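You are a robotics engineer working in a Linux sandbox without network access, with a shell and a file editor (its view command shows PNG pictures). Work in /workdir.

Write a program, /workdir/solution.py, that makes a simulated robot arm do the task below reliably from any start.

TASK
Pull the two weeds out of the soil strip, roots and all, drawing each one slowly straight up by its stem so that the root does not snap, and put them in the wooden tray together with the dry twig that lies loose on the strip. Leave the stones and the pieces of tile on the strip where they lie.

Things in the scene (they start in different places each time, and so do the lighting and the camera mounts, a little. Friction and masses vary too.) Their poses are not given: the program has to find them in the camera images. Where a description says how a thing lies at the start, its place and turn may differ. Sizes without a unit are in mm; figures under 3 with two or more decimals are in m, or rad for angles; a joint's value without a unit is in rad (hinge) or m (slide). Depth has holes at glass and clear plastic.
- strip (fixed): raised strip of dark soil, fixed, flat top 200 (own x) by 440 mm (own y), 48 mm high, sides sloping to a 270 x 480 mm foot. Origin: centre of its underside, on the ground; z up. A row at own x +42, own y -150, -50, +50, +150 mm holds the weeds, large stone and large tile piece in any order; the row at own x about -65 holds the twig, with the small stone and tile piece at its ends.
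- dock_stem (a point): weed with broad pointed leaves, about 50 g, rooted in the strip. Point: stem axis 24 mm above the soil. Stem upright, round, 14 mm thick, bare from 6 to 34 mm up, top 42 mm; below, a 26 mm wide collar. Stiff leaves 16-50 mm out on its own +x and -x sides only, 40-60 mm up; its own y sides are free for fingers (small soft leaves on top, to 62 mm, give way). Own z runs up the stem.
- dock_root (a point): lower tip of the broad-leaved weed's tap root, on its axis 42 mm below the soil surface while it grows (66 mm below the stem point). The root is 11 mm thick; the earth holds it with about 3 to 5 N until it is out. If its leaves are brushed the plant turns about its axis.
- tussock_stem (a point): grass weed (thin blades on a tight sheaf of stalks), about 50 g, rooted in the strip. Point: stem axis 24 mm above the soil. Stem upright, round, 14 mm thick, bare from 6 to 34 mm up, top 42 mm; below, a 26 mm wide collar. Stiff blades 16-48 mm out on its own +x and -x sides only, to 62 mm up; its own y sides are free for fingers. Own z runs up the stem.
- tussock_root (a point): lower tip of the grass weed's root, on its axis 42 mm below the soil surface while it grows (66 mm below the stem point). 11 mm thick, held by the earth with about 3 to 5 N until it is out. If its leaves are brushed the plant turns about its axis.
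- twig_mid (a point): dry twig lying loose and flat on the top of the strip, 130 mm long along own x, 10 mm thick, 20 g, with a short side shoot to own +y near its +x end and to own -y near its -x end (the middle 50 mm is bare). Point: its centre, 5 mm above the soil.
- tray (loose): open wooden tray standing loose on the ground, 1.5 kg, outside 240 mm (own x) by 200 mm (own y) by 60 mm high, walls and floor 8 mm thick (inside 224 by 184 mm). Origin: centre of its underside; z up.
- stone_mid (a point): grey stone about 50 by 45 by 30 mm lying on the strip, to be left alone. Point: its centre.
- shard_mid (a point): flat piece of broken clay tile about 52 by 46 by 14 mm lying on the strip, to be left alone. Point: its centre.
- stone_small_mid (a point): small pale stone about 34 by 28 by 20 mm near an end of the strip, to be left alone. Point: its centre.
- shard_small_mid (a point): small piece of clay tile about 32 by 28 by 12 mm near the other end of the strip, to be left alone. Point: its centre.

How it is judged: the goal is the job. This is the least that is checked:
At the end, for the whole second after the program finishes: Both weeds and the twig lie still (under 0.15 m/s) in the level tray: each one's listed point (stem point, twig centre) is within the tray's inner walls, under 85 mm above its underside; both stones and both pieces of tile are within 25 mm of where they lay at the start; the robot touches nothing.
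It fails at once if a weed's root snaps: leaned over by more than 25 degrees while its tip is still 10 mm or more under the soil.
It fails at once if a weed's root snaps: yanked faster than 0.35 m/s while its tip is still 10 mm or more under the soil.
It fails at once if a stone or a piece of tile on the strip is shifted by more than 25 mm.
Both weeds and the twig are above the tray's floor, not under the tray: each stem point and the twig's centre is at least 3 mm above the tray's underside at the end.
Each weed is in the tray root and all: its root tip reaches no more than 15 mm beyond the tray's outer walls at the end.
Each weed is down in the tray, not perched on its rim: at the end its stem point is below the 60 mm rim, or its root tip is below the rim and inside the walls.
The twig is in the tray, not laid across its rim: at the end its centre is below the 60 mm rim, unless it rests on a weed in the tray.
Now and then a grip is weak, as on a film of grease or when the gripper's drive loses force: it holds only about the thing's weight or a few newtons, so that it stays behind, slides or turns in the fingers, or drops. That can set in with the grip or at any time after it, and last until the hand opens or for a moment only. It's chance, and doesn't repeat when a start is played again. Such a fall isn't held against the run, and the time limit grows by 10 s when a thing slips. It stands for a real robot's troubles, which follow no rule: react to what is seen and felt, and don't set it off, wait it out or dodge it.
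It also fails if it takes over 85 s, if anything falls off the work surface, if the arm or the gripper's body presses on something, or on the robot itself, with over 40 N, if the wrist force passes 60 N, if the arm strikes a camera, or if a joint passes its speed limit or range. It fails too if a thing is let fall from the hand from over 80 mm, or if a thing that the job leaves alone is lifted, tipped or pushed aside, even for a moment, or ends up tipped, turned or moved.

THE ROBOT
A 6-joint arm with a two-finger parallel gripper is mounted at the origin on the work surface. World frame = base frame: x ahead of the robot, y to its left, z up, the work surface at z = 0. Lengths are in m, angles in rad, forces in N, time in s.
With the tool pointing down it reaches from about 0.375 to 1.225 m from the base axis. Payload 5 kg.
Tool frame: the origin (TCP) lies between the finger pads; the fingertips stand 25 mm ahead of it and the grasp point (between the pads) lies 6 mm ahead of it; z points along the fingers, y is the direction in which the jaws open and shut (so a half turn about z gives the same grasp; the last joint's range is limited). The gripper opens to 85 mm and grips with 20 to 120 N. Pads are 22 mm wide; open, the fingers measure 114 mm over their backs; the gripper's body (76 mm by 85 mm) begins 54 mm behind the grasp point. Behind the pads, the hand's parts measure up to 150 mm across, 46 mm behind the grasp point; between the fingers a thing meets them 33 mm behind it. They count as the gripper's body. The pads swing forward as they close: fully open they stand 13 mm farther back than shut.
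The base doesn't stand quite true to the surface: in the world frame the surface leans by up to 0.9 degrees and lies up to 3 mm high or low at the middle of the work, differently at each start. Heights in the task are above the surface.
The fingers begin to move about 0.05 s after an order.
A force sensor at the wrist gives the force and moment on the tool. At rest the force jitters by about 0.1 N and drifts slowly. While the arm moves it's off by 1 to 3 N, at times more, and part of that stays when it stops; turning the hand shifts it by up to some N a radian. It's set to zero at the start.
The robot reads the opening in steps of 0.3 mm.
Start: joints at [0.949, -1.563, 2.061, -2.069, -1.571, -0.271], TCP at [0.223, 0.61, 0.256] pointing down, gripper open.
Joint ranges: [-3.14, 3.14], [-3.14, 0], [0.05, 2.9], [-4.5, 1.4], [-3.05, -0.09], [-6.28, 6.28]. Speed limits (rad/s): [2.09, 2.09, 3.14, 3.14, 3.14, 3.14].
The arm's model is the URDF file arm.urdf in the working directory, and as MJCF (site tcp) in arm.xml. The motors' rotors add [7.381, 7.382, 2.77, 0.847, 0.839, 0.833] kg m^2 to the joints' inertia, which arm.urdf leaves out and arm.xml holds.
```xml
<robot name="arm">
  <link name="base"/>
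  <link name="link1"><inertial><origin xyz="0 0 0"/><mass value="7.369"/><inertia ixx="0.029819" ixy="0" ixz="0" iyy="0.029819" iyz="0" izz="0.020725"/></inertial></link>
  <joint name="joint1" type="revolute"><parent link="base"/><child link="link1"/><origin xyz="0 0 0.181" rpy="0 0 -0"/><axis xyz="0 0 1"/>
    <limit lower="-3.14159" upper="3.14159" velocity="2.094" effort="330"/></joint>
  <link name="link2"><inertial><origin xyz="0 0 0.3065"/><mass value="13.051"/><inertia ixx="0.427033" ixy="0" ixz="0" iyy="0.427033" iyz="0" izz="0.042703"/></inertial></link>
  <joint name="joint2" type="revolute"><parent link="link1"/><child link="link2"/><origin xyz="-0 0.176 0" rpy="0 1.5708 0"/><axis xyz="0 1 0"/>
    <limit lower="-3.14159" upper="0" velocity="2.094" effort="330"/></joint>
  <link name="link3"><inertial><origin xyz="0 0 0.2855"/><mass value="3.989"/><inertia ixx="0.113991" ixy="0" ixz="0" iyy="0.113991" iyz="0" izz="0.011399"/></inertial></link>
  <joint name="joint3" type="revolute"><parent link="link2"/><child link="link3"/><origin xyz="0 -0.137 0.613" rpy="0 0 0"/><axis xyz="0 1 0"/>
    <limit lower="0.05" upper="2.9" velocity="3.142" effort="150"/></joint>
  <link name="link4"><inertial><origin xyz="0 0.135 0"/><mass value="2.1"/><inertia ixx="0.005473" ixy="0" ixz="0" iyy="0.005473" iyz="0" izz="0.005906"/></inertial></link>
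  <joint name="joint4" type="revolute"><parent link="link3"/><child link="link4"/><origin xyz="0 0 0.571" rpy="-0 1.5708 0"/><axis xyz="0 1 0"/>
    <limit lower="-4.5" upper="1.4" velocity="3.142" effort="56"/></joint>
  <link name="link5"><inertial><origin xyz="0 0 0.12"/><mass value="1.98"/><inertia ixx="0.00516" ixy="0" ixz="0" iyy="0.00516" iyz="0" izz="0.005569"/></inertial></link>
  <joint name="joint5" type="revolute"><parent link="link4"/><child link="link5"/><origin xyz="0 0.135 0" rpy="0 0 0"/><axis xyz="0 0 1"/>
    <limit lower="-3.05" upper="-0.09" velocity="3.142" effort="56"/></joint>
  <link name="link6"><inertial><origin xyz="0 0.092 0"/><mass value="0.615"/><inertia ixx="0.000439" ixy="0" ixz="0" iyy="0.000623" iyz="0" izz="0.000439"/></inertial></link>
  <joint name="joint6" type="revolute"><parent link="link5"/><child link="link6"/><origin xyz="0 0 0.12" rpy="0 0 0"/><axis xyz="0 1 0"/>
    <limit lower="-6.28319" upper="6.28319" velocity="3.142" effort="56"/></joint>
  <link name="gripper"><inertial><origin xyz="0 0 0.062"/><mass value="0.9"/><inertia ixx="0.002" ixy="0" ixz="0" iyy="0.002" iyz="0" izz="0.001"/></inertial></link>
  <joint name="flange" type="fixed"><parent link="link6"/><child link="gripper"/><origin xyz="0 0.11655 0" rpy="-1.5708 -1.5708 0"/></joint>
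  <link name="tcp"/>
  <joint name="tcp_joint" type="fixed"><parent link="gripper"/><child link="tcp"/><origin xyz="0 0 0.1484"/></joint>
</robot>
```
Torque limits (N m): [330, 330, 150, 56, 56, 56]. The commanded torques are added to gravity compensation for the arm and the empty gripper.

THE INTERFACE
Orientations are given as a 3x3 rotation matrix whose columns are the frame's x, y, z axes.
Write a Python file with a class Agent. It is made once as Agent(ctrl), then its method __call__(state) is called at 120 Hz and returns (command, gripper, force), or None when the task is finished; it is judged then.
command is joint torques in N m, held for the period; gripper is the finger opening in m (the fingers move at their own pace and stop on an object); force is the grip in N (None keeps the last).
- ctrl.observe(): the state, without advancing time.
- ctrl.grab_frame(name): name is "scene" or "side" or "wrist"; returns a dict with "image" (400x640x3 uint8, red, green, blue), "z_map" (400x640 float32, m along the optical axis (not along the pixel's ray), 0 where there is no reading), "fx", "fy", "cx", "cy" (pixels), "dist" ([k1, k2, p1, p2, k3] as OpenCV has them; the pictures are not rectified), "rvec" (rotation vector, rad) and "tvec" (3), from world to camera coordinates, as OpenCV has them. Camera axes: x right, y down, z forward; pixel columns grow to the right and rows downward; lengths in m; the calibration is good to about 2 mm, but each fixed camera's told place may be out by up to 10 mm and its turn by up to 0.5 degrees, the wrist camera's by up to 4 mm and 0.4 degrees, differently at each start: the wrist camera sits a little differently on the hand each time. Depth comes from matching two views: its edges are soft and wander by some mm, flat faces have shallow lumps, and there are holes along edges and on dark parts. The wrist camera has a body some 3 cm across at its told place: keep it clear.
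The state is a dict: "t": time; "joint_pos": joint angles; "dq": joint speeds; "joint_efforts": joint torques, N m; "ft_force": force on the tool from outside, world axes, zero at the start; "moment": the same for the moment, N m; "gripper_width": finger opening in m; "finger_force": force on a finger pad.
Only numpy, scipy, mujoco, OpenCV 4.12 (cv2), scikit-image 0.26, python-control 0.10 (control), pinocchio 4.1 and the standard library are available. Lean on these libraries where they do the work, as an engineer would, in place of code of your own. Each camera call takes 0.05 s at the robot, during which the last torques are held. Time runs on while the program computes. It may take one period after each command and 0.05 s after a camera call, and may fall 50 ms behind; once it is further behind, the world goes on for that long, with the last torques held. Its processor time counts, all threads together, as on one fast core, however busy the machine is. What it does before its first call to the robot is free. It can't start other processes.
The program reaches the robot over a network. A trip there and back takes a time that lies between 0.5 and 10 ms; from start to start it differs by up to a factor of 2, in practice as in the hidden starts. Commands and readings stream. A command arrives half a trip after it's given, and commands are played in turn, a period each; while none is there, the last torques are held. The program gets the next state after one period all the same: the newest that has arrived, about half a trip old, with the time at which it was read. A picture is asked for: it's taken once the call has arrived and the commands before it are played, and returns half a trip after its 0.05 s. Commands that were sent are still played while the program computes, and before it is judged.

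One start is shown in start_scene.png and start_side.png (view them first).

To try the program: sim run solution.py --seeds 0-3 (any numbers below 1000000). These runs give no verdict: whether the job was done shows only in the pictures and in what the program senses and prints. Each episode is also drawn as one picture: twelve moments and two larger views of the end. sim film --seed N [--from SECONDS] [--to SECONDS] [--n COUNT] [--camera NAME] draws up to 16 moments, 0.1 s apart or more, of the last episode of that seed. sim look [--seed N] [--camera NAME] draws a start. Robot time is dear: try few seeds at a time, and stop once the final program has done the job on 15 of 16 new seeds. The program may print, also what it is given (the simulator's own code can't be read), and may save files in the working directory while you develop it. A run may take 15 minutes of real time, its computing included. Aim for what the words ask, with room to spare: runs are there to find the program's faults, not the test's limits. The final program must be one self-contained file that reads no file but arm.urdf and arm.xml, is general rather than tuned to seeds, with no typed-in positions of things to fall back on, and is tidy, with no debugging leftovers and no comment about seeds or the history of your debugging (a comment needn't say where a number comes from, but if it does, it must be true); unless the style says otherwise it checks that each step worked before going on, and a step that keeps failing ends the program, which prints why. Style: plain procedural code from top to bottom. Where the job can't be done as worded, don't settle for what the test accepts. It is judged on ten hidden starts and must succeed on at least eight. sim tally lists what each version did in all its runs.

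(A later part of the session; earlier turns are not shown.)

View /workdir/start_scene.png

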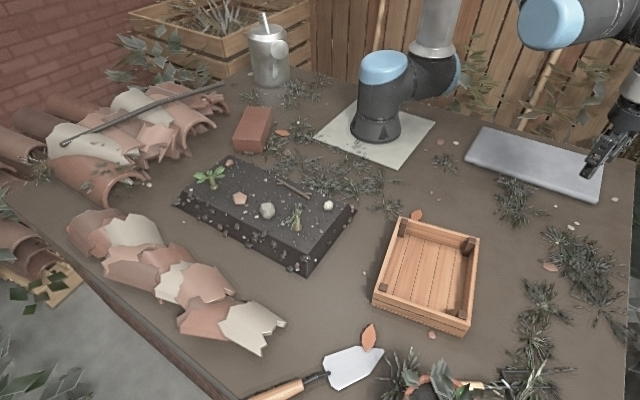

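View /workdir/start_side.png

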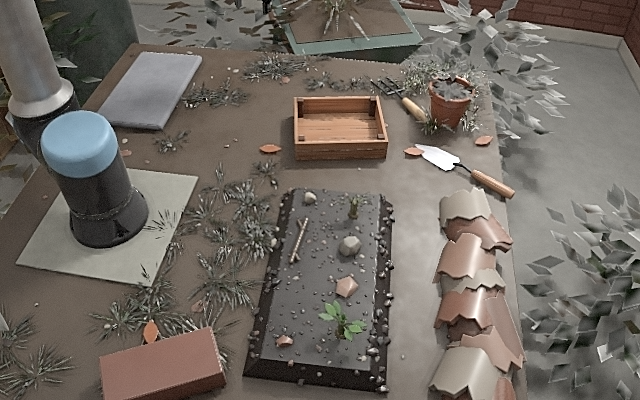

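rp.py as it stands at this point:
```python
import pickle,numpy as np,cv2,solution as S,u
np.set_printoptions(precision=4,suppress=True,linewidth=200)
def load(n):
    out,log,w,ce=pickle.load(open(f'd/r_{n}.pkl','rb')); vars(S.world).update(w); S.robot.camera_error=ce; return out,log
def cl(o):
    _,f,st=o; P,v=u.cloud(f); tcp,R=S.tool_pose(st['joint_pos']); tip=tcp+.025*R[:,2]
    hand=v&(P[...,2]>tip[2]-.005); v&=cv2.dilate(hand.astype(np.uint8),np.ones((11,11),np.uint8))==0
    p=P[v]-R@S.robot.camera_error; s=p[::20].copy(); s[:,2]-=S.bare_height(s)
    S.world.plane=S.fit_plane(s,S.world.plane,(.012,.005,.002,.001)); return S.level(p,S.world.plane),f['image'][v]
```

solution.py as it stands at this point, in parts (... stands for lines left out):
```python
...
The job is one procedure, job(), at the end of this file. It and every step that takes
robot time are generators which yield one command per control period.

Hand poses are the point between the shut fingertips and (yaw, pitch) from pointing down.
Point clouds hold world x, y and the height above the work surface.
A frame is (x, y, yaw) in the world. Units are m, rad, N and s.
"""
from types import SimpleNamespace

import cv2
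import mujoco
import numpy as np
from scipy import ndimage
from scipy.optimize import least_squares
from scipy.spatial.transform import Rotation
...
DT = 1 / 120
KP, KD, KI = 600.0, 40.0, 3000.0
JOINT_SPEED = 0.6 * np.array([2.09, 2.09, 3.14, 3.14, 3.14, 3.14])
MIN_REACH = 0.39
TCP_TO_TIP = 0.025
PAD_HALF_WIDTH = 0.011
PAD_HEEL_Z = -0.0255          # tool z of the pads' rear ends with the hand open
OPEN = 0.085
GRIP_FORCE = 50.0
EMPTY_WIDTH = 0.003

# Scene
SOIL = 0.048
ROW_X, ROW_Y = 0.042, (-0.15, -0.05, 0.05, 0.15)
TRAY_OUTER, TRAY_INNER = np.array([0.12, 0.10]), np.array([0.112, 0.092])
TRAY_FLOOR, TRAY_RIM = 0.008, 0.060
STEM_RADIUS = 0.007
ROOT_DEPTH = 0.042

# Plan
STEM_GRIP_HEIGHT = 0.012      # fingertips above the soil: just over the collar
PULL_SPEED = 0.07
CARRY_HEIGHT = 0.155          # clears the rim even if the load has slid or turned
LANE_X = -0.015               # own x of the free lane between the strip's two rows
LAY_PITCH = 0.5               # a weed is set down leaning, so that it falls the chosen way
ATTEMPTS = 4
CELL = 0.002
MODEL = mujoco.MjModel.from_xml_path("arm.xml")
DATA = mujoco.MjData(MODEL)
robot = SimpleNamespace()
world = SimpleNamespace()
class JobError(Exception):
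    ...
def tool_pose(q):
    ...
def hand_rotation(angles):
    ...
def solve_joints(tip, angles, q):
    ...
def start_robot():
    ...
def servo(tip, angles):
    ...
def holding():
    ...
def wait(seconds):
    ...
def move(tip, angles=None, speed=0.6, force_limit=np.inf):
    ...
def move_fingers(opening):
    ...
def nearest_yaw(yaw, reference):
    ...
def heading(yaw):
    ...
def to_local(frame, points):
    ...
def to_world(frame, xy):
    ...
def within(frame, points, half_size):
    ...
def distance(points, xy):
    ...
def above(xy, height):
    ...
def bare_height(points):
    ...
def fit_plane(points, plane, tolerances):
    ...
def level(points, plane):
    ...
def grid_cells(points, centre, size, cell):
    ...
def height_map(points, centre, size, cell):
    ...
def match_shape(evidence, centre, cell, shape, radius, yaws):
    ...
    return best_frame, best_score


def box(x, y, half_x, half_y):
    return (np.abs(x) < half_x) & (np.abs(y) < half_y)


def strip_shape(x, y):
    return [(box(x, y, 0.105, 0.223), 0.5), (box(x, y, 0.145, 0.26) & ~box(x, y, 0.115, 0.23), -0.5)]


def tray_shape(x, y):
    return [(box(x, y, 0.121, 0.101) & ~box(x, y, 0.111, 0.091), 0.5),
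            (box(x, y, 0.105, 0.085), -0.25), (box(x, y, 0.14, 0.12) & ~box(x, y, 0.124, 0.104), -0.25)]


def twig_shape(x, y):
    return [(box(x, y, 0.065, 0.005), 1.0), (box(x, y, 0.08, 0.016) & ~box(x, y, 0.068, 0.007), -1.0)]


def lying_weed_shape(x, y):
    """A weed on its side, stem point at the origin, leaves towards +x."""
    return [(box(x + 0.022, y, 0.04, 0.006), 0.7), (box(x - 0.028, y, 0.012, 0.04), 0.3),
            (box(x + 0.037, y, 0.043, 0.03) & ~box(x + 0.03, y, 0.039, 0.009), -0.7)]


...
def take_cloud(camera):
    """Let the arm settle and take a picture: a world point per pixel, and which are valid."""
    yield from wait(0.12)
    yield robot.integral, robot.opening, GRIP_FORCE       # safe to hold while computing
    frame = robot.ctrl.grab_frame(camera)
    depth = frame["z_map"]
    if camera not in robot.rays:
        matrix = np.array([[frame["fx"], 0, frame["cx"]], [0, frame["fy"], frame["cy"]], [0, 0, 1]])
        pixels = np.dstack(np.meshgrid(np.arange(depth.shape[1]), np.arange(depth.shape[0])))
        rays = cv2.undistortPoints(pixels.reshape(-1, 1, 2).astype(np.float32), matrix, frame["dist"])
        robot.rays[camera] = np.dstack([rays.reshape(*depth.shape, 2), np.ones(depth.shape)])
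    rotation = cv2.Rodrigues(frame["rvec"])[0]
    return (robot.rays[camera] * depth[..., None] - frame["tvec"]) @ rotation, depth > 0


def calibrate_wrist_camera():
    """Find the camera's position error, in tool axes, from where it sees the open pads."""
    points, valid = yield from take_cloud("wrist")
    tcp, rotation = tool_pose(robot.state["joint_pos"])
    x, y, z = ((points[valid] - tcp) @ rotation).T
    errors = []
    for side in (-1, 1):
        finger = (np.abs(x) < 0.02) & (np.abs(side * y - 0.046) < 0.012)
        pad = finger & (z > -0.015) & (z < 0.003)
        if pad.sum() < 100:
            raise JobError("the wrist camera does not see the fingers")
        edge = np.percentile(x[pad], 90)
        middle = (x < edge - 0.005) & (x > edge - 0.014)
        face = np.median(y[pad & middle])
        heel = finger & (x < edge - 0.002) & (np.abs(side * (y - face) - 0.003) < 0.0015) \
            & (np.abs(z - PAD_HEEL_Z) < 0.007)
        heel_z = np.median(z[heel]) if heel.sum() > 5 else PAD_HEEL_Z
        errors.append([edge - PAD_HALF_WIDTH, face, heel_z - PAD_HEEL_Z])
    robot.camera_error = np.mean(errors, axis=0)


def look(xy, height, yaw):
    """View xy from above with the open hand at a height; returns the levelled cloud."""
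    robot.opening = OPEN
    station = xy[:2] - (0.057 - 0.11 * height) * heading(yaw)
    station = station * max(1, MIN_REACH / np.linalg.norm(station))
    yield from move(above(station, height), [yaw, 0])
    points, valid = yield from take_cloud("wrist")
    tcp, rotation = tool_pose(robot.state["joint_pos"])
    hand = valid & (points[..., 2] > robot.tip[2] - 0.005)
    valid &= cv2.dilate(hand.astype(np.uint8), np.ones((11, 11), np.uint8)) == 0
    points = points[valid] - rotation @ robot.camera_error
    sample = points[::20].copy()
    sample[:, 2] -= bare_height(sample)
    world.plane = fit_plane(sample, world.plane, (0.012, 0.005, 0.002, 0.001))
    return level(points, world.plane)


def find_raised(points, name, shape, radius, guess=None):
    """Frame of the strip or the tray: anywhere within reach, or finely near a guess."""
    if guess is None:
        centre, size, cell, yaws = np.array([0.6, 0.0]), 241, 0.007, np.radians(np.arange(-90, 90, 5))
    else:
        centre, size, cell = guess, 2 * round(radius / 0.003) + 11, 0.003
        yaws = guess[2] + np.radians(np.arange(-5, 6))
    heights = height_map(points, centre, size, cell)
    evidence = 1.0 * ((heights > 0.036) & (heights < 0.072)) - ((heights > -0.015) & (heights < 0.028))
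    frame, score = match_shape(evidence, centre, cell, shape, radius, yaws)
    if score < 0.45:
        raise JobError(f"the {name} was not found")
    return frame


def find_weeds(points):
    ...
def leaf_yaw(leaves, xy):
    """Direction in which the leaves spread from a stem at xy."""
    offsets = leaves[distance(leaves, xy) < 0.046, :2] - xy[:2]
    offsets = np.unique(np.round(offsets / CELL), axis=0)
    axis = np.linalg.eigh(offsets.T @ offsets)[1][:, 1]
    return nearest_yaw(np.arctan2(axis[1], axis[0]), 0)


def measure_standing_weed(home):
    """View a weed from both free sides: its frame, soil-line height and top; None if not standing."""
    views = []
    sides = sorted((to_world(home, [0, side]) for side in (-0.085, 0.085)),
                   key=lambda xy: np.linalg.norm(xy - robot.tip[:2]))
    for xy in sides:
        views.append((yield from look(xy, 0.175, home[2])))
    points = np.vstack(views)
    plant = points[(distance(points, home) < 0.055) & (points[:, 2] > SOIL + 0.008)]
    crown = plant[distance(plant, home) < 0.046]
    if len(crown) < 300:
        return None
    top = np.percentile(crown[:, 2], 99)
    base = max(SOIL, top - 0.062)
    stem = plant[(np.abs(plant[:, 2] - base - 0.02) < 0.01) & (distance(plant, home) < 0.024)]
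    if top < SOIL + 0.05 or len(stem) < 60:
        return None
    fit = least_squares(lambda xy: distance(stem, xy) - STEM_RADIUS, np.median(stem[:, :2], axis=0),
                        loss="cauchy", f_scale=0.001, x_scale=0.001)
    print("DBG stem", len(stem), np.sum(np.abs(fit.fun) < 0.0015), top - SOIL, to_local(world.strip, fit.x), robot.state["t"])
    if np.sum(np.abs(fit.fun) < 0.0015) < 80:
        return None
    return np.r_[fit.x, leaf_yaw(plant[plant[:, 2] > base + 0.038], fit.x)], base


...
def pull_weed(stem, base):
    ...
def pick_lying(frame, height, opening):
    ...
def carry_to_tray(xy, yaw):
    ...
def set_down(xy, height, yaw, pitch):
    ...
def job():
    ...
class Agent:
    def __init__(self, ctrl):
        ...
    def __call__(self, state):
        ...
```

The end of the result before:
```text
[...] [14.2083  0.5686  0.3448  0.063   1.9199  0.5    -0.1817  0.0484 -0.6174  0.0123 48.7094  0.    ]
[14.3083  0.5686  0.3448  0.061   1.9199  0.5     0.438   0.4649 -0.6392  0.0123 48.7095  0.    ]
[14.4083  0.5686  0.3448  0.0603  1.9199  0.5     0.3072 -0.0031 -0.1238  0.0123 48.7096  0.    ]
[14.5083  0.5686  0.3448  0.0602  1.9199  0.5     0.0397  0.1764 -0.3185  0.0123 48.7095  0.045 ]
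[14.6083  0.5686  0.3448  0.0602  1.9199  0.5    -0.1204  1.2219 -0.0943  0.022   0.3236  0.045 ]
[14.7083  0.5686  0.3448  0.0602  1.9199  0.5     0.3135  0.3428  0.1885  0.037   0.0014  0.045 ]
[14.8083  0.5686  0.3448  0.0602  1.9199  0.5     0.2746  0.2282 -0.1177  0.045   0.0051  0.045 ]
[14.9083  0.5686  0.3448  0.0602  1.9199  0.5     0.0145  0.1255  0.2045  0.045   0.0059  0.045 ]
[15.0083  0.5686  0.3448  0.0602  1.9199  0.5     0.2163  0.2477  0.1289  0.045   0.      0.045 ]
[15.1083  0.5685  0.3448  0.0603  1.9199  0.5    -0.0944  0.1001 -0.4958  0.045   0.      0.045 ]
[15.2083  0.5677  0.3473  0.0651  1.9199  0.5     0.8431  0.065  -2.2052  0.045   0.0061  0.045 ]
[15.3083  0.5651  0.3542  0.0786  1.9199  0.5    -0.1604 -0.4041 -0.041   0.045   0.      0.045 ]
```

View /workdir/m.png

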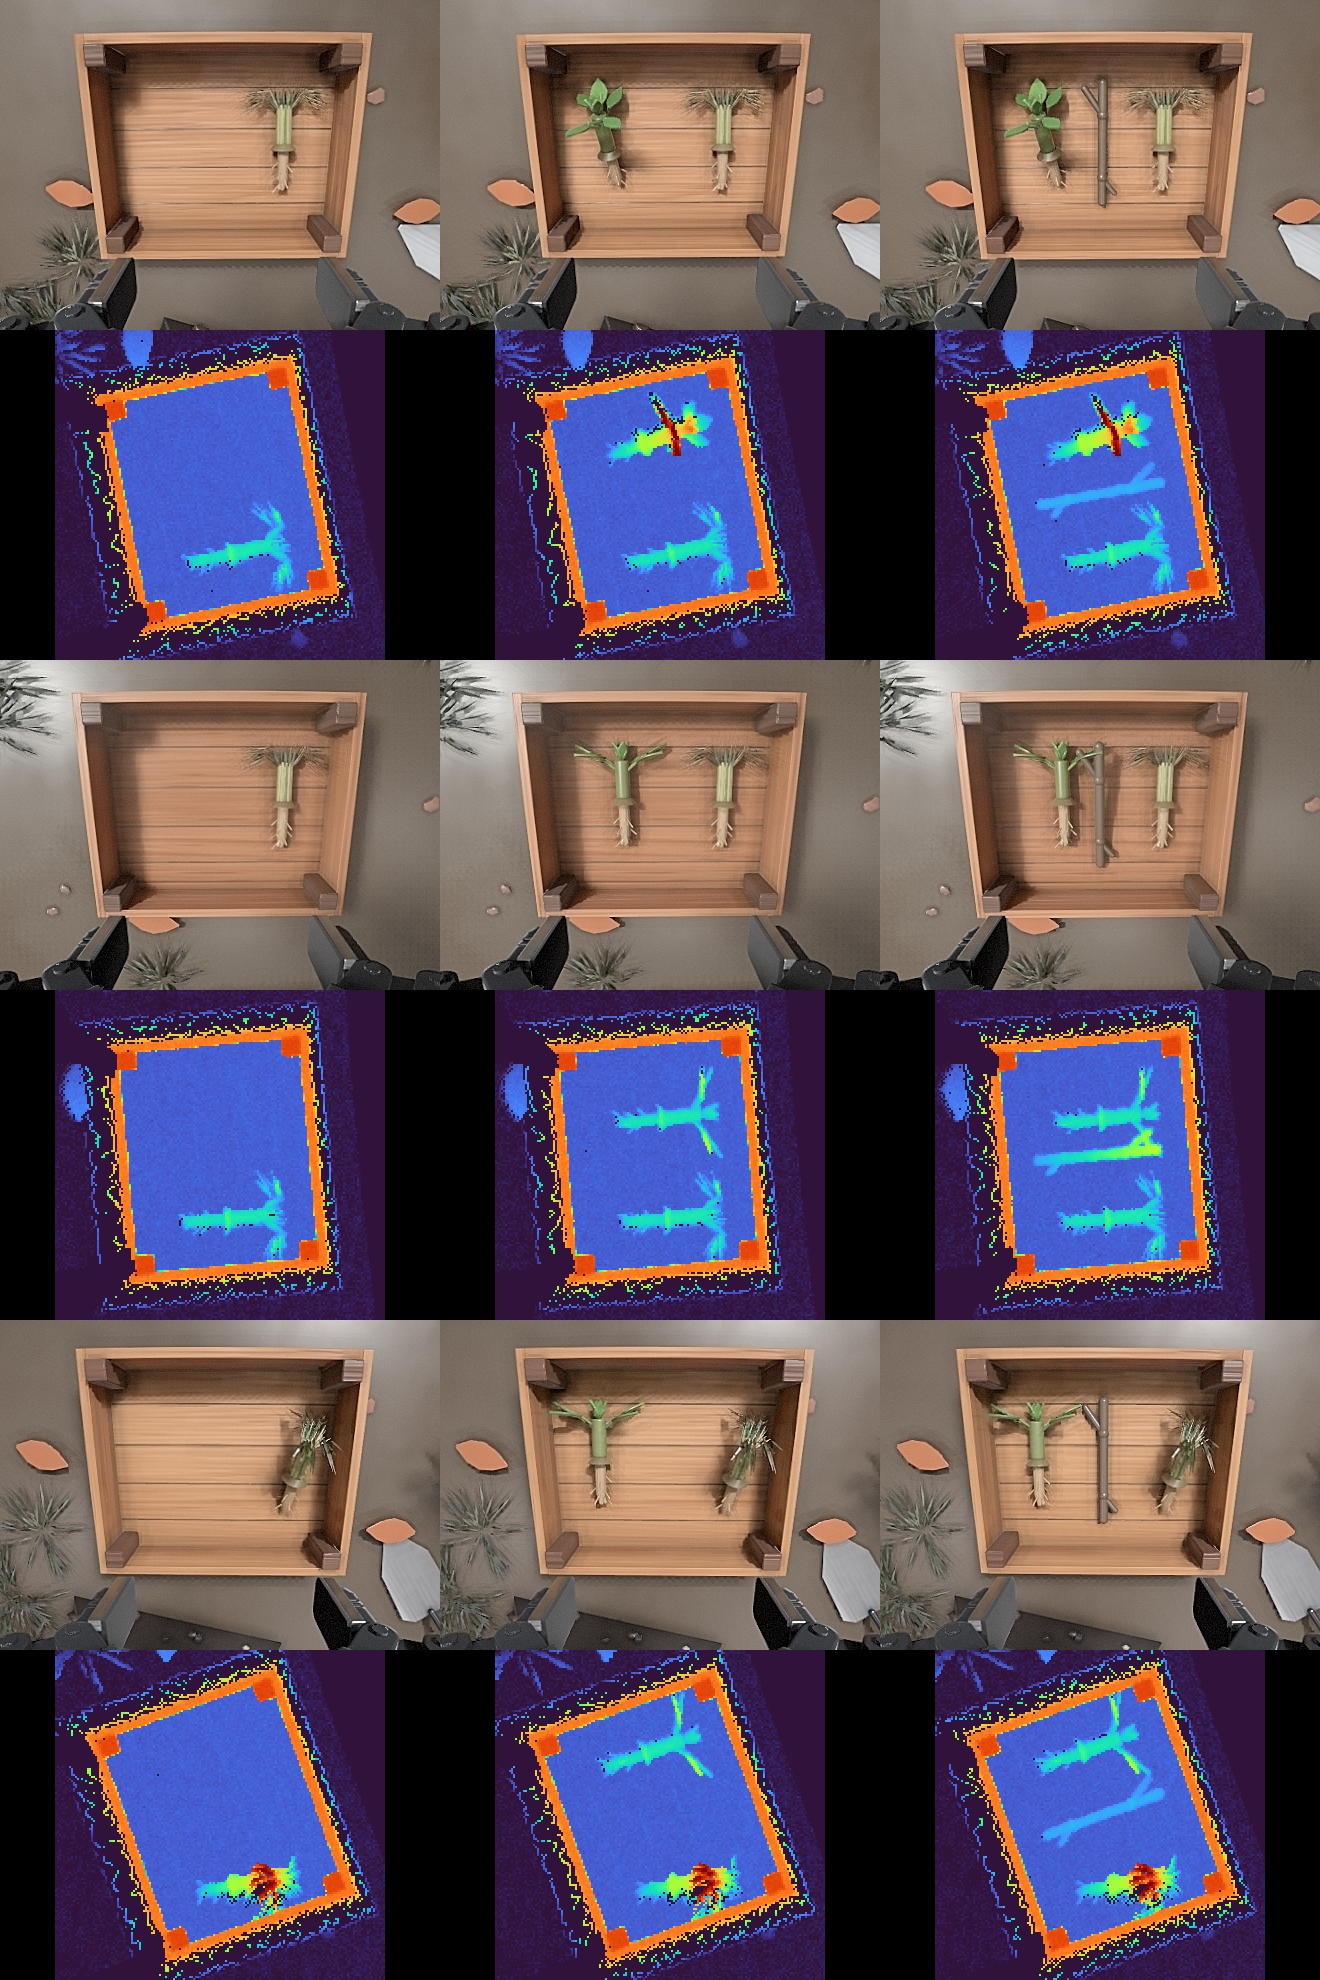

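```bash
cd /workdir; python3 - <<'E'
s=open('solution.py').read()
def rep(a,b):
    global s
    assert s.count(a)==1,a
    s=s.replace(a,b)
rep('''    """A weed on its side, stem point at the origin, leaves towards +x."""
    return [(box(x + 0.022, y, 0.04, 0.006), 0.7), (box(x - 0.028, y, 0.012, 0.04), 0.3),
            (box(x + 0.037, y, 0.043, 0.03) & ~box(x + 0.03, y, 0.039, 0.009), -0.7)]
''','''    """A weed on its side, with its root tip at the origin and its leaves towards +x."""
    return [(box(x - 0.044, y, 0.044, 0.005), 0.8), (box(x - 0.08, y, 0.02, 0.04), 0.2),
            (box(x - 0.02, y, 0.035, 0.024) & ~box(x - 0.03, y, 0.033, 0.011), -1.0)]


def hand_underside(frame, points, opening):
    """How far above the fingertips the hand, pointing down, passes over each point."""
    x, y = to_local(frame, points).T
    return np.select([box(x, np.abs(y) - opening / 2 - 0.007, 0.013, 0.009),
                      box(x, y, 0.016, opening / 2 + 0.036), box(x, y, 0.022, 0.068),
                      box(x, y, 0.042, 0.068)], [0, 0.042, 0.048, 0.07], np.inf)
''')
rep('''def strip_shape(x, y):
    return [(box(x, y, 0.105, 0.223), 0.5), (box(x, y, 0.145, 0.26) & ~box(x, y, 0.115, 0.23), -0.5)]''','''def strip_shape(x, y):
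    return [(box(x, y, 0.105, 0.223), 0.5),
            (box(x, y, 0.145, 0.26) & ~box(x, y, 0.115, 0.23), -0.5)]''')
rep('''    return [(box(x, y, 0.121, 0.101) & ~box(x, y, 0.111, 0.091), 0.5),
            (box(x, y, 0.105, 0.085), -0.25), (box(x, y, 0.14, 0.12) & ~box(x, y, 0.124, 0.104), -0.25)]''','''    return [(box(x, y, 0.121, 0.101) & ~box(x, y, 0.111, 0.091), 0.5),
            (box(x, y, 0.105, 0.085), -0.25),
            (box(x, y, 0.14, 0.12) & ~box(x, y, 0.124, 0.104), -0.25)]''')
rep('''    return [(box(x, y, 0.065, 0.005), 1.0), (box(x, y, 0.08, 0.016) & ~box(x, y, 0.068, 0.007), -1.0)]''','''    return [(box(x, y, 0.065, 0.005), 1.0),
            (box(x, y, 0.08, 0.016) & ~box(x, y, 0.068, 0.007), -1.0)]''')
rep('''take a picture: a world point per pixel, and which are valid."""''','''take a picture; returns a world point per pixel, and the depth."""''')
rep("@ rotation, depth > 0\n","@ rotation, depth\n")
rep('''    points, valid = yield from take_cloud("wrist")
    tcp, rotation = tool_pose(robot.state["joint_pos"])
    x, y, z = ((points[valid] - tcp) @ rotation).T''','''    points, depth = yield from take_cloud("wrist")
    tcp, rotation = tool_pose(robot.state["joint_pos"])
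    x, y, z = ((points[depth > 0] - tcp) @ rotation).T''')
rep('''        heel = finger & (x < edge - 0.002) & (np.abs(side * (y - face) - 0.003) < 0.0015) \\
            & (np.abs(z - PAD_HEEL_Z) < 0.007)''','''        heel = finger & (x < edge - 0.002) & box(side * (y - face) - 0.003, z - PAD_HEEL_Z, 0.0015, 0.007)''')
rep("ROOT_DEPTH = 0.042\n","ROOT_DEPTH = 0.042\nCROWN_HEIGHT = 0.057          # of a rooted weed's leaves, as the depth camera sees them\n")
a=s.index("def look(xy"); b=s.index("def find_raised")
s=s[:a]+'''def look(xy, height, yaw, keep_steep=False):
    """View xy from above with the open hand at a height; returns the cloud without the hand.

    Steep faces are left out unless asked for, as false points along edges look the same.
    """
    robot.opening = OPEN
    station = xy[:2] - (0.057 - 0.11 * height) * heading(yaw)
    station = station * max(1, MIN_REACH / np.linalg.norm(station))
    yield from move(above(station, height), [yaw, 0])
    points, depth = yield from take_cloud("wrist")
    hand = (depth > 0) & (points[..., 2] > robot.tip[2] - 0.005)
    valid = (depth > 0) & (cv2.dilate(hand.astype(np.uint8), np.ones((11, 11))) == 0)
    if not keep_steep:
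        farthest = cv2.dilate(depth, np.ones((3, 3)))
        nearest = cv2.erode(np.where(depth > 0, depth, farthest), np.ones((3, 3)))
        valid &= farthest - nearest < 0.025 * depth
    points = points[valid] - hand_rotation(robot.angles) @ robot.camera_error
    sample = points[::20].copy()
    sample[:, 2] -= bare_height(sample)
    world.plane = fit_plane(sample, world.plane, (0.012, 0.005, 0.002, 0.001))
    return level(points, world.plane)


'''+s[b:]
a=s.index("def measure_standing_weed"); b=s.index("class Agent")
s=s[:a]+'''def find_twig(points):
    """Frame of the twig where it lies on the strip."""
    points = points[within(world.strip, points, [0.1, 0.22])]
    heights = height_map(points, world.strip, 241, CELL) - SOIL
    frame, score = match_shape((heights > 0.005) & (heights < 0.016), world.strip, CELL,
                               twig_shape, 0.085, np.radians(np.arange(0, 180, 4)))
    print("DBG twig", frame, score)
    if score < 0.35:
        raise JobError("the twig was not found on the strip")
    return frame


def survey():
    """Find the strip and the tray, and remember the scenery. Returns the weeds' and twig's frames."""
    views = []
    for camera in ("scene", "side"):
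        points, depth = yield from take_cloud(camera)
        points = points[depth > 0][::2]
        world.plane = fit_plane(points[::10], np.zeros(3), (0.03, 0.012, 0.006, 0.004))
        views.append(level(points, world.plane))
    world.strip = find_raised(np.vstack(views), "strip", strip_shape, 0.30)
    world.tray = find_raised(np.vstack(views), "tray", tray_shape, 0.19)

    tray_view = yield from look(world.tray, 0.24, world.tray[2])
    world.tray = find_raised(tray_view, "tray", tray_shape, 0.19, world.tray)
    world.lay_yaw = nearest_yaw(world.tray[2] + np.pi / 2, 1.0)
    strip_view = yield from look(world.strip, 0.28, world.strip[2])
    world.strip = find_raised(strip_view, "strip", strip_shape, 0.30, world.strip)
    world.scenery = np.vstack([tray_view, strip_view])
    return find_weeds(strip_view), find_twig(strip_view)


def measure_standing_weed(home):
    """View a weed from both free sides. Returns its frame and its collar's height, or None."""
    views = []
    sides = [to_world(home, [0, side]) for side in (-0.085, 0.085)]
    for xy in sorted(sides, key=lambda xy: np.linalg.norm(xy - robot.tip[:2])):
        views.append((yield from look(xy, 0.175, home[2], keep_steep=True)))
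    points = np.vstack(views)
    plant = points[(distance(points, home) < 0.046) & (points[:, 2] > SOIL + 0.008)]
    if len(plant) < 300:
        return None
    base = max(SOIL, np.percentile(plant[:, 2], 99) - CROWN_HEIGHT)
    stem = plant[(np.abs(plant[:, 2] - base - 0.02) < 0.01) & (distance(plant, home) < 0.028)]
    leaves = plant[plant[:, 2] > base + 0.038]
    if min(len(stem), len(leaves)) < 80:
        return None

    def off_surface(axis):
        """Distance from a stem with this x, y at grip height and this drift per 20 mm up."""
        centres = axis[:2] + np.outer((stem[:, 2] - base - 0.024) / 0.02, axis[2:])
        return np.linalg.norm(stem[:, :2] - centres, axis=1) - STEM_RADIUS

    fits = [least_squares(off_surface, np.r_[xy, 0, 0], loss="arctan", f_scale=0.003, x_scale=0.001)
            for xy in (home[:2], np.median(stem[:, :2], axis=0))]
    fit = min(fits, key=lambda fit: fit.cost)
    print("DBG stem", len(stem), np.sum(np.abs(fit.fun) < 0.001), base - SOIL, to_local(world.strip, fit.x), fit.x[2:] / .02, robot.state["t"])
    if np.sum(np.abs(fit.fun) < 0.001) < 100 or np.linalg.norm(fit.x[2:]) > 0.012:
        return None
    return np.r_[fit.x[:2], leaf_yaw(leaves, fit.x)], base


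def pick_out_newcomer(points, centre):
    """Mask of the points of the bulkiest thing near centre that is not part of the scenery."""
    size = 241
    seen = height_map(world.scenery, centre, size, CELL)
    known = ndimage.maximum_filter(seen, 5)
    known = np.where(known > -1, known, ndimage.maximum_filter(seen, 25))
    cells, inside = grid_cells(points, centre, size, CELL)
    floor = np.full(len(points), np.inf)
    floor[inside] = np.where(known[cells] > -1, known[cells], np.inf)
    new = points[:, 2] > np.maximum(floor, bare_height(points)) + 0.004
    for home in world.rooted:                       # their leaves may have turned
        new &= (distance(points, home) > 0.058) | (points[:, 2] < SOIL + 0.033)
    rise = np.c_[points[new, :2], np.minimum(points[new, 2] - floor[new], 0.025)]
    rise = height_map(rise, centre, size, CELL).clip(0)
    labels, count = ndimage.label(ndimage.maximum_filter(rise > 0, 5))
    if count:
        best = 1 + np.argmax(ndimage.sum_labels(rise, labels, range(1, count + 1)))
        print("DBG blobs", np.sort(ndimage.sum_labels(rise > 0, labels, range(1, count + 1)))[::-1][:4], np.sum((rise > 0) & (labels == best)))
        if np.sum((rise > 0) & (labels == best)) * CELL ** 2 > 3e-4:
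            new[inside] &= labels[cells] == best
            return new
    return None


def search(name, last_seen):
    """Look for a loose thing, first where it last was. Returns the view and the thing's mask."""
    if within(world.tray, last_seen, TRAY_OUTER):
        last_seen = world.tray[:2]
    along_route = [world.tray[:2]] + [to_world(world.strip, [0, y]) for y in (-0.15, 0.0, 0.15)]
    along_route.append(to_world(world.strip, [0, np.copysign(0.3, to_local(world.strip, world.tray)[1])]))
    for xy in [last_seen] + sorted(along_route, key=lambda xy: np.linalg.norm(xy - last_seen)):
        points = yield from look(xy, 0.19, robot.angles[0])
        thing = pick_out_newcomer(points, xy)
        if thing is not None and not lies_in_tray(points[thing]):
            middle = points[thing, :2].mean(axis=0)
            if np.linalg.norm(middle - xy) > 0.04:
                points = yield from look(middle, 0.19, robot.angles[0])
                thing = pick_out_newcomer(points, middle)
        if thing is not None:
            return points, thing
    raise JobError(f"the {name} cannot be found")


def lies_in_tray(points):
    """Whether a thing is down between the walls, with no more than a tip over the rim."""
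    inside = within(world.tray, points, TRAY_INNER)
    return (inside.mean() > 0.85 and np.mean(points[:, 2] < TRAY_RIM - 0.005) > 0.2
            and within(world.tray, points, TRAY_OUTER + 0.01).mean() > 0.995)


def plan_lying_grasp(points, thing, is_weed):
    """Best grasp from above across a lying twig or weed: (frame, height, opening), or None."""
    body = points[thing]
    centre = body[:, :2].mean(axis=0)
    outline = ndimage.binary_closing(height_map(body, centre, 111, CELL) > -1)
    if is_weed:
        shape, turn, straight, places = lying_weed_shape, 360, (0.006, 0.04), (0.06, 0.045, 0.03, 0.018)
    else:
        shape, turn, straight, places = twig_shape, 180, (-0.03, 0.03), (0, 0.012, -0.012, 0.035, -0.035)
    axis, score = match_shape(outline, centre, CELL, shape, 0.11, np.radians(np.arange(0, turn, 5)))
    x, y = to_local(axis, body).T
    ridge = (x > straight[0]) & (x < straight[1]) & (np.abs(y) < 0.004)
    if score < 0.25 or ridge.sum() < 20:
        return None
    slope, top = np.polyfit(x[ridge], body[ridge, 2], 1)
    others = points[~thing & (distance(points, centre) < 0.15) & (points[:, 2] > 0.012)]
    others = others[np.abs(others[:, 2] - SOIL - 0.002) > 0.003 * within(world.strip, others, [0.1, 0.22])]

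    best, least_cost = None, 60
    for rank, place in enumerate(places):
        along = place / np.hypot(1, slope)
        middle = top + slope * along - 0.005
        for twist, opening in product((0, 0.3, -0.3), (0.04, 0.032, 0.022)):
            frame = np.r_[to_world(axis, [along, 0]), nearest_yaw(axis[2] + twist, world.lay_yaw)]
            tips = to_world(frame, list(product((-0.011, 0.011), np.linspace(-1, 1, 7) * (opening / 2 + 0.008))))
            height = max(middle - 0.01, bare_height(tips).max() + 0.002)
            if height > middle:
                continue
            clearance = hand_underside(frame, others, opening)
            clearance[within(frame, others, [0.013, opening / 2])] = 0
            cost = (np.sum(others[:, 2] > height + clearance)
                    + 0.3 * np.sum(body[:, 2] > height + hand_underside(frame, body, opening))
                    + 4 * rank + 30 * abs(twist) + 300 * (0.04 - opening))
            if cost < least_cost:
                best, least_cost = (frame, height, opening), cost
    print("DBG lying", axis, score, slope, top, best, least_cost, robot.state["t"])
    return best


def free_spot(is_weed):
    """Where in the tray there is most room for a thing that lies across it."""
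    contents = world.scenery[within(world.tray, world.scenery, TRAY_INNER - [0.022, 0.005])]
    x = to_local(world.tray, contents)[:, 0]
    bulk = (contents[:, 2] - TRAY_FLOOR - 0.004).clip(0)
    offsets, half_width = ((0.052, -0.052), 0.04) if is_weed else (np.linspace(-0.06, 0.06, 13), 0.025)
    offset = min(offsets, key=lambda offset: bulk[np.abs(x - offset) < half_width].sum() + 20 * abs(offset))
    return to_world(world.tray, [offset, 0])


# ---------------------------------------------------------------- handling

def pull_weed(stem, base):
    """Grip a standing weed's stem and draw it slowly straight up."""
    robot.opening = 0.036
    yield from move(above(stem, base + 0.08), [stem[2], 0])
    yield from move_fingers(robot.opening)
    if (yield from move(above(stem, base + STEM_GRIP_HEIGHT), speed=0.12, force_limit=8)):
        yield from move_fingers(0)
        print("DBG grip", robot.state["gripper_width"], robot.force, robot.state["t"])
    yield from move(above(stem, max(CARRY_HEIGHT, base + 0.08)), speed=PULL_SPEED)


def pick_lying(frame, height, opening):
    """Grip a lying thing from above and lift it."""
    robot.opening = opening
    yield from move(above(frame, CARRY_HEIGHT), [frame[2], 0])
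    yield from move_fingers(opening)
    if (yield from move(above(frame, height + 0.03), speed=0.2, force_limit=10)):
        yield from move(above(frame, height), speed=0.07, force_limit=6)
        yield from move_fingers(0)
        print("DBG grip", robot.state["gripper_width"], robot.force, robot.state["t"])
    yield from move(above(frame, CARRY_HEIGHT), speed=0.2)


def carry_to_tray(spot):
    """Take the load along the strip's free lane and on to the tray; stop if it is lost."""
    legs = []
    if within(world.strip, robot.tip, [0.135, 0.2]):
        start = to_local(world.strip, robot.tip)[1]
        end = np.copysign(0.2, to_local(world.strip, world.tray)[1])
        legs = [(to_world(world.strip, [LANE_X, y]), robot.angles) for y in (start, end)]
    for xy, angles in legs + [(spot, [world.lay_yaw, 0])]:
        if holding():
            yield from move(above(xy, CARRY_HEIGHT), angles, speed=0.45)


def put_in_tray(is_weed, upright):
    """Carry the load to a free spot, lower it until it is down or touches, let go and withdraw."""
    spot, pitch, height = free_spot(is_weed), 0, TRAY_FLOOR + 0.004
    if upright:
        spot, pitch = spot - 0.028 * heading(world.lay_yaw), LAY_PITCH
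        height += (ROOT_DEPTH + STEM_GRIP_HEIGHT) * np.cos(pitch)
    yield from carry_to_tray(spot)
    if not holding():
        return False
    yield from move(above(spot, height + 0.04), [world.lay_yaw, pitch], speed=0.2, force_limit=10)
    ok = yield from move(above(spot, height), speed=0.06, force_limit=5)
    print("DBG down", ok, robot.state["gripper_width"], robot.force, robot.state["t"])
    yield from move_fingers(0.045 if is_weed else 0.03)
    yield from wait(0.2)
    yield from move(robot.tip - 0.06 * hand_rotation(robot.angles)[:, 2], speed=0.2)
    yield from move(above(robot.tip, CARRY_HEIGHT), speed=0.3)
    return True


def clear_away(name, home, is_weed):
    """Bring one thing to the tray, fetching it again from wherever it slips, until it is seen there."""
    own_place = within(home, world.scenery, [0.058, 0.045] if is_weed else [0.075, 0.025])
    world.scenery[own_place, 2] = bare_height(world.scenery[own_place])
    robot.last_held_at = home[:2]
    for attempt in range(ATTEMPTS + 1):
        standing = None
        if is_weed and np.linalg.norm(robot.last_held_at - home[:2]) < 0.04:
            standing = yield from measure_standing_weed(home)
        if standing is None:
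            points, thing = yield from search(name, robot.last_held_at)
            if lies_in_tray(points[thing]):
                in_tray = within(world.tray, world.scenery, TRAY_INNER)
                world.scenery = np.vstack([world.scenery[~in_tray],
                                           points[within(world.tray, points, TRAY_OUTER + 0.01)]])
                print(f"The {name} is in the tray.")
                return
        if attempt == ATTEMPTS:
            break
        if standing is not None:
            yield from pull_weed(*standing)
        else:
            robot.last_held_at = points[thing, :2].mean(axis=0)
            grasp = plan_lying_grasp(points, thing, is_weed)
            if grasp is None:
                print(f"No clear grasp on the {name} in this view.")
                yield from move(robot.tip, [np.pi / 2 if robot.angles[0] < np.pi / 4 else 0, 0])
                continue
            yield from pick_lying(*grasp)
        if not (yield from put_in_tray(is_weed, upright=standing is not None)):
            print(f"The {name} is not in the hand at {robot.state['t']:.1f} s; looking for it.")
    raise JobError(f"the {name} is not in the tray after {ATTEMPTS} attempts")


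def job():
    start_robot()
    yield from calibrate_wrist_camera()
    world.rooted, twig = yield from survey()
    for name in ("first weed", "second weed"):
        yield from clear_away(name, world.rooted.pop(0), is_weed=True)
    yield from clear_away("twig", twig, is_weed=False)


'''+s[b:]
rep("from types import","from itertools import product\nfrom types import")
open('solution.py','w').write(s)
E
cat >> rp.py <<'E'
def cl2(o):
    _,f,st=o; P,v=u.cloud(f); depth=f['z_map']; tcp,R=S.tool_pose(st['joint_pos']); tip=tcp+.025*R[:,2]
    hand=v&(P[...,2]>tip[2]-.005); v&=cv2.dilate(hand.astype(np.uint8),np.ones((11,11),np.uint8))==0
    fa=cv2.dilate(depth,np.ones((3,3)));ne=cv2.erode(np.where(depth>0,depth,fa),np.ones((3,3)));v&=fa-ne<.025*depth
    p=P[v]-R@S.robot.camera_error; s=p[::20].copy(); s[:,2]-=S.bare_height(s)
    S.world.plane=S.fit_plane(s,S.world.plane,(.012,.005,.002,.001)); return S.level(p,S.world.plane)
def draw(p,thing,g,c):
    H=S.height_map(p,c,241,.0012); im=cv2.applyColorMap((H*255/.11).clip(0,255).astype(np.uint8),cv2.COLORMAP_TURBO)
    T=S.height_map(p[thing],c,241,.0012)>-1; im[~T]//=2; im=im.repeat(2,0).repeat(2,1)
    if g:
        fr,h,w=g
        for s in(-1,1):
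            q=S.to_world(fr,[[-.011,s*w/2],[.011,s*w/2],[.011,s*(w/2+.014)],[-.011,s*(w/2+.014)]])
            cv2.polylines(im,[(((q-c[:2])/.0012+120.5)*2)[:,::-1].astype(np.int32)],True,(255,255,255))
    return im
E
cat > t2.py <<'E'
from rp import *
import time
rows=[]
for n in (174,1387,5899):
    out,log=load(n); S.robot.state={'t':0}; S.world.rooted=[]; S.world.lay_yaw=1.6
    S.world.scenery=np.vstack([cl2(out[3]),cl2(out[4])]); S.find_twig(cl2(out[4])); S.find_weeds(cl2(out[4])); row=[]
    for i in (7,10,12):
        p=cl2(out[i]);t=time.time();th=S.pick_out_newcomer(p,S.world.tray);t1=time.time()
        g=S.plan_lying_grasp(p,th,i!=12);print(S.lies_in_tray(p[th]),t1-t,time.time()-t1,S.to_local(S.world.tray,S.free_spot(i!=12)))
        row.append(draw(p,th,g,S.world.tray))
        S.world.scenery=np.vstack([S.world.scenery[~S.within(S.world.tray,S.world.scenery,S.TRAY_INNER)],p[S.within(S.world.tray,p,S.TRAY_OUTER+.01)]])
    rows.append(np.hstack(row))
cv2.imwrite('m.png',np.vstack(rows))
E
python3 t2.py
```

View /workdir/m.png

```text
DBG twig [ 0.49   -0.069   1.3963] 0.8160606622695923
DBG blobs [368.  35.  10.   5.] 368
DBG lying [0.5463 0.3535 1.7453] 0.7993212938308716 0.07864194271241758 0.02379009580722469 (array([0.5359, 0.4124, 1.7453]), np.float64(0.01349408873904198), 0.022) 13.4 0
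True 0.054825782775878906 0.16186213493347168 [0.052 0.   ]
DBG blobs [339.  32.   9.   7.] 339
DBG lying [0.4418 0.3347 1.9199] 0.7543063759803772 0.607097739934402 0.018783106403540147 (array([0.433 , 0.3588, 1.9199]), np.float64(0.019351605052631227), 0.04) 8.6 0
True 0.04719805717468262 0.14805197715759277 [-0.052  0.   ]
DBG blobs [356.  32.  11.   2.] 356
DBG lying [0.4797 0.3825 1.7453] 0.8240004777908325 0.006856040574680016 0.017254554162131574 (array([0.4797, 0.3825, 1.7453]), np.float64(0.01), 0.04) 27.0 0
True 0.04639863967895508 0.10705018043518066 [0. 0.]
DBG twig [0.469  0.021  1.8151] 0.8047336339950562
DBG blobs [368.  34.   1.   1.] 368
DBG lying [0.4595 0.408  1.6581] 0.8077293634414673 0.08095655810128634 0.02360097823739009 (array([0.4543, 0.4676, 1.6581]), np.float64(0.013442531949319018), 0.022) 12.4 0
True 0.03982853889465332 0.13388919830322266 [-0.052 -0.   ]
DBG blobs [291.  38.   4.   3.] 291
DBG lying [0.361  0.4033 1.6581] 0.7734032273292542 0.07041934302164549 0.02399389328957714 (array([0.3558, 0.463 , 1.6581]), np.float64(0.013208616632334079), 0.04) 0.0 0
True 0.05012011528015137 0.15581774711608887 [-0.052 -0.   ]
DBG blobs [249.  33.   7.   2.] 249
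DBG lying [0.3946 0.4325 1.6581] 0.7006947994232178 0.19629717098576124 0.02824714768666855 (array([0.3946, 0.4325, 1.6581]), np.float64(0.013247147686668547), 0.022) 7.4 0
True 0.05377554893493652 0.11765384674072266 [0. 0.]
DBG twig [ 0.49   -0.082   1.6755] 0.8138728141784668
DBG blobs [191.  53.  26.  26.] 191
DBG lying [0.5877 0.3302 1.7453] 0.5496471524238586 0.6530774812004514 0.014375096289560253 (array([0.579 , 0.3797, 1.7453]), np.float64(0.032183002847153835), 0.04) 2.4 0
True 0.0533599853515625 0.1644284725189209 [ 0.052 -0.   ]
DBG blobs [301.  57.  29.  25.] 301
DBG lying [0.4659 0.2998 1.9199] 0.773561954498291 -0.02571977964398572 0.025771639292568295 None 60 0
True 0.04812264442443848 0.14449620246887207 [-0.052  0.   ]
DBG blobs [361.  53.  29.  29.] 361
DBG lying [0.511  0.3585 1.9199] 0.8461705446243286 0.007050734321659821 0.01737446583160336 (array([0.511 , 0.3585, 1.6199]), np.float64(0.01), 0.04) 14.0 0
True 0.04725503921508789 0.12461280822753906 [0. 0.]
```

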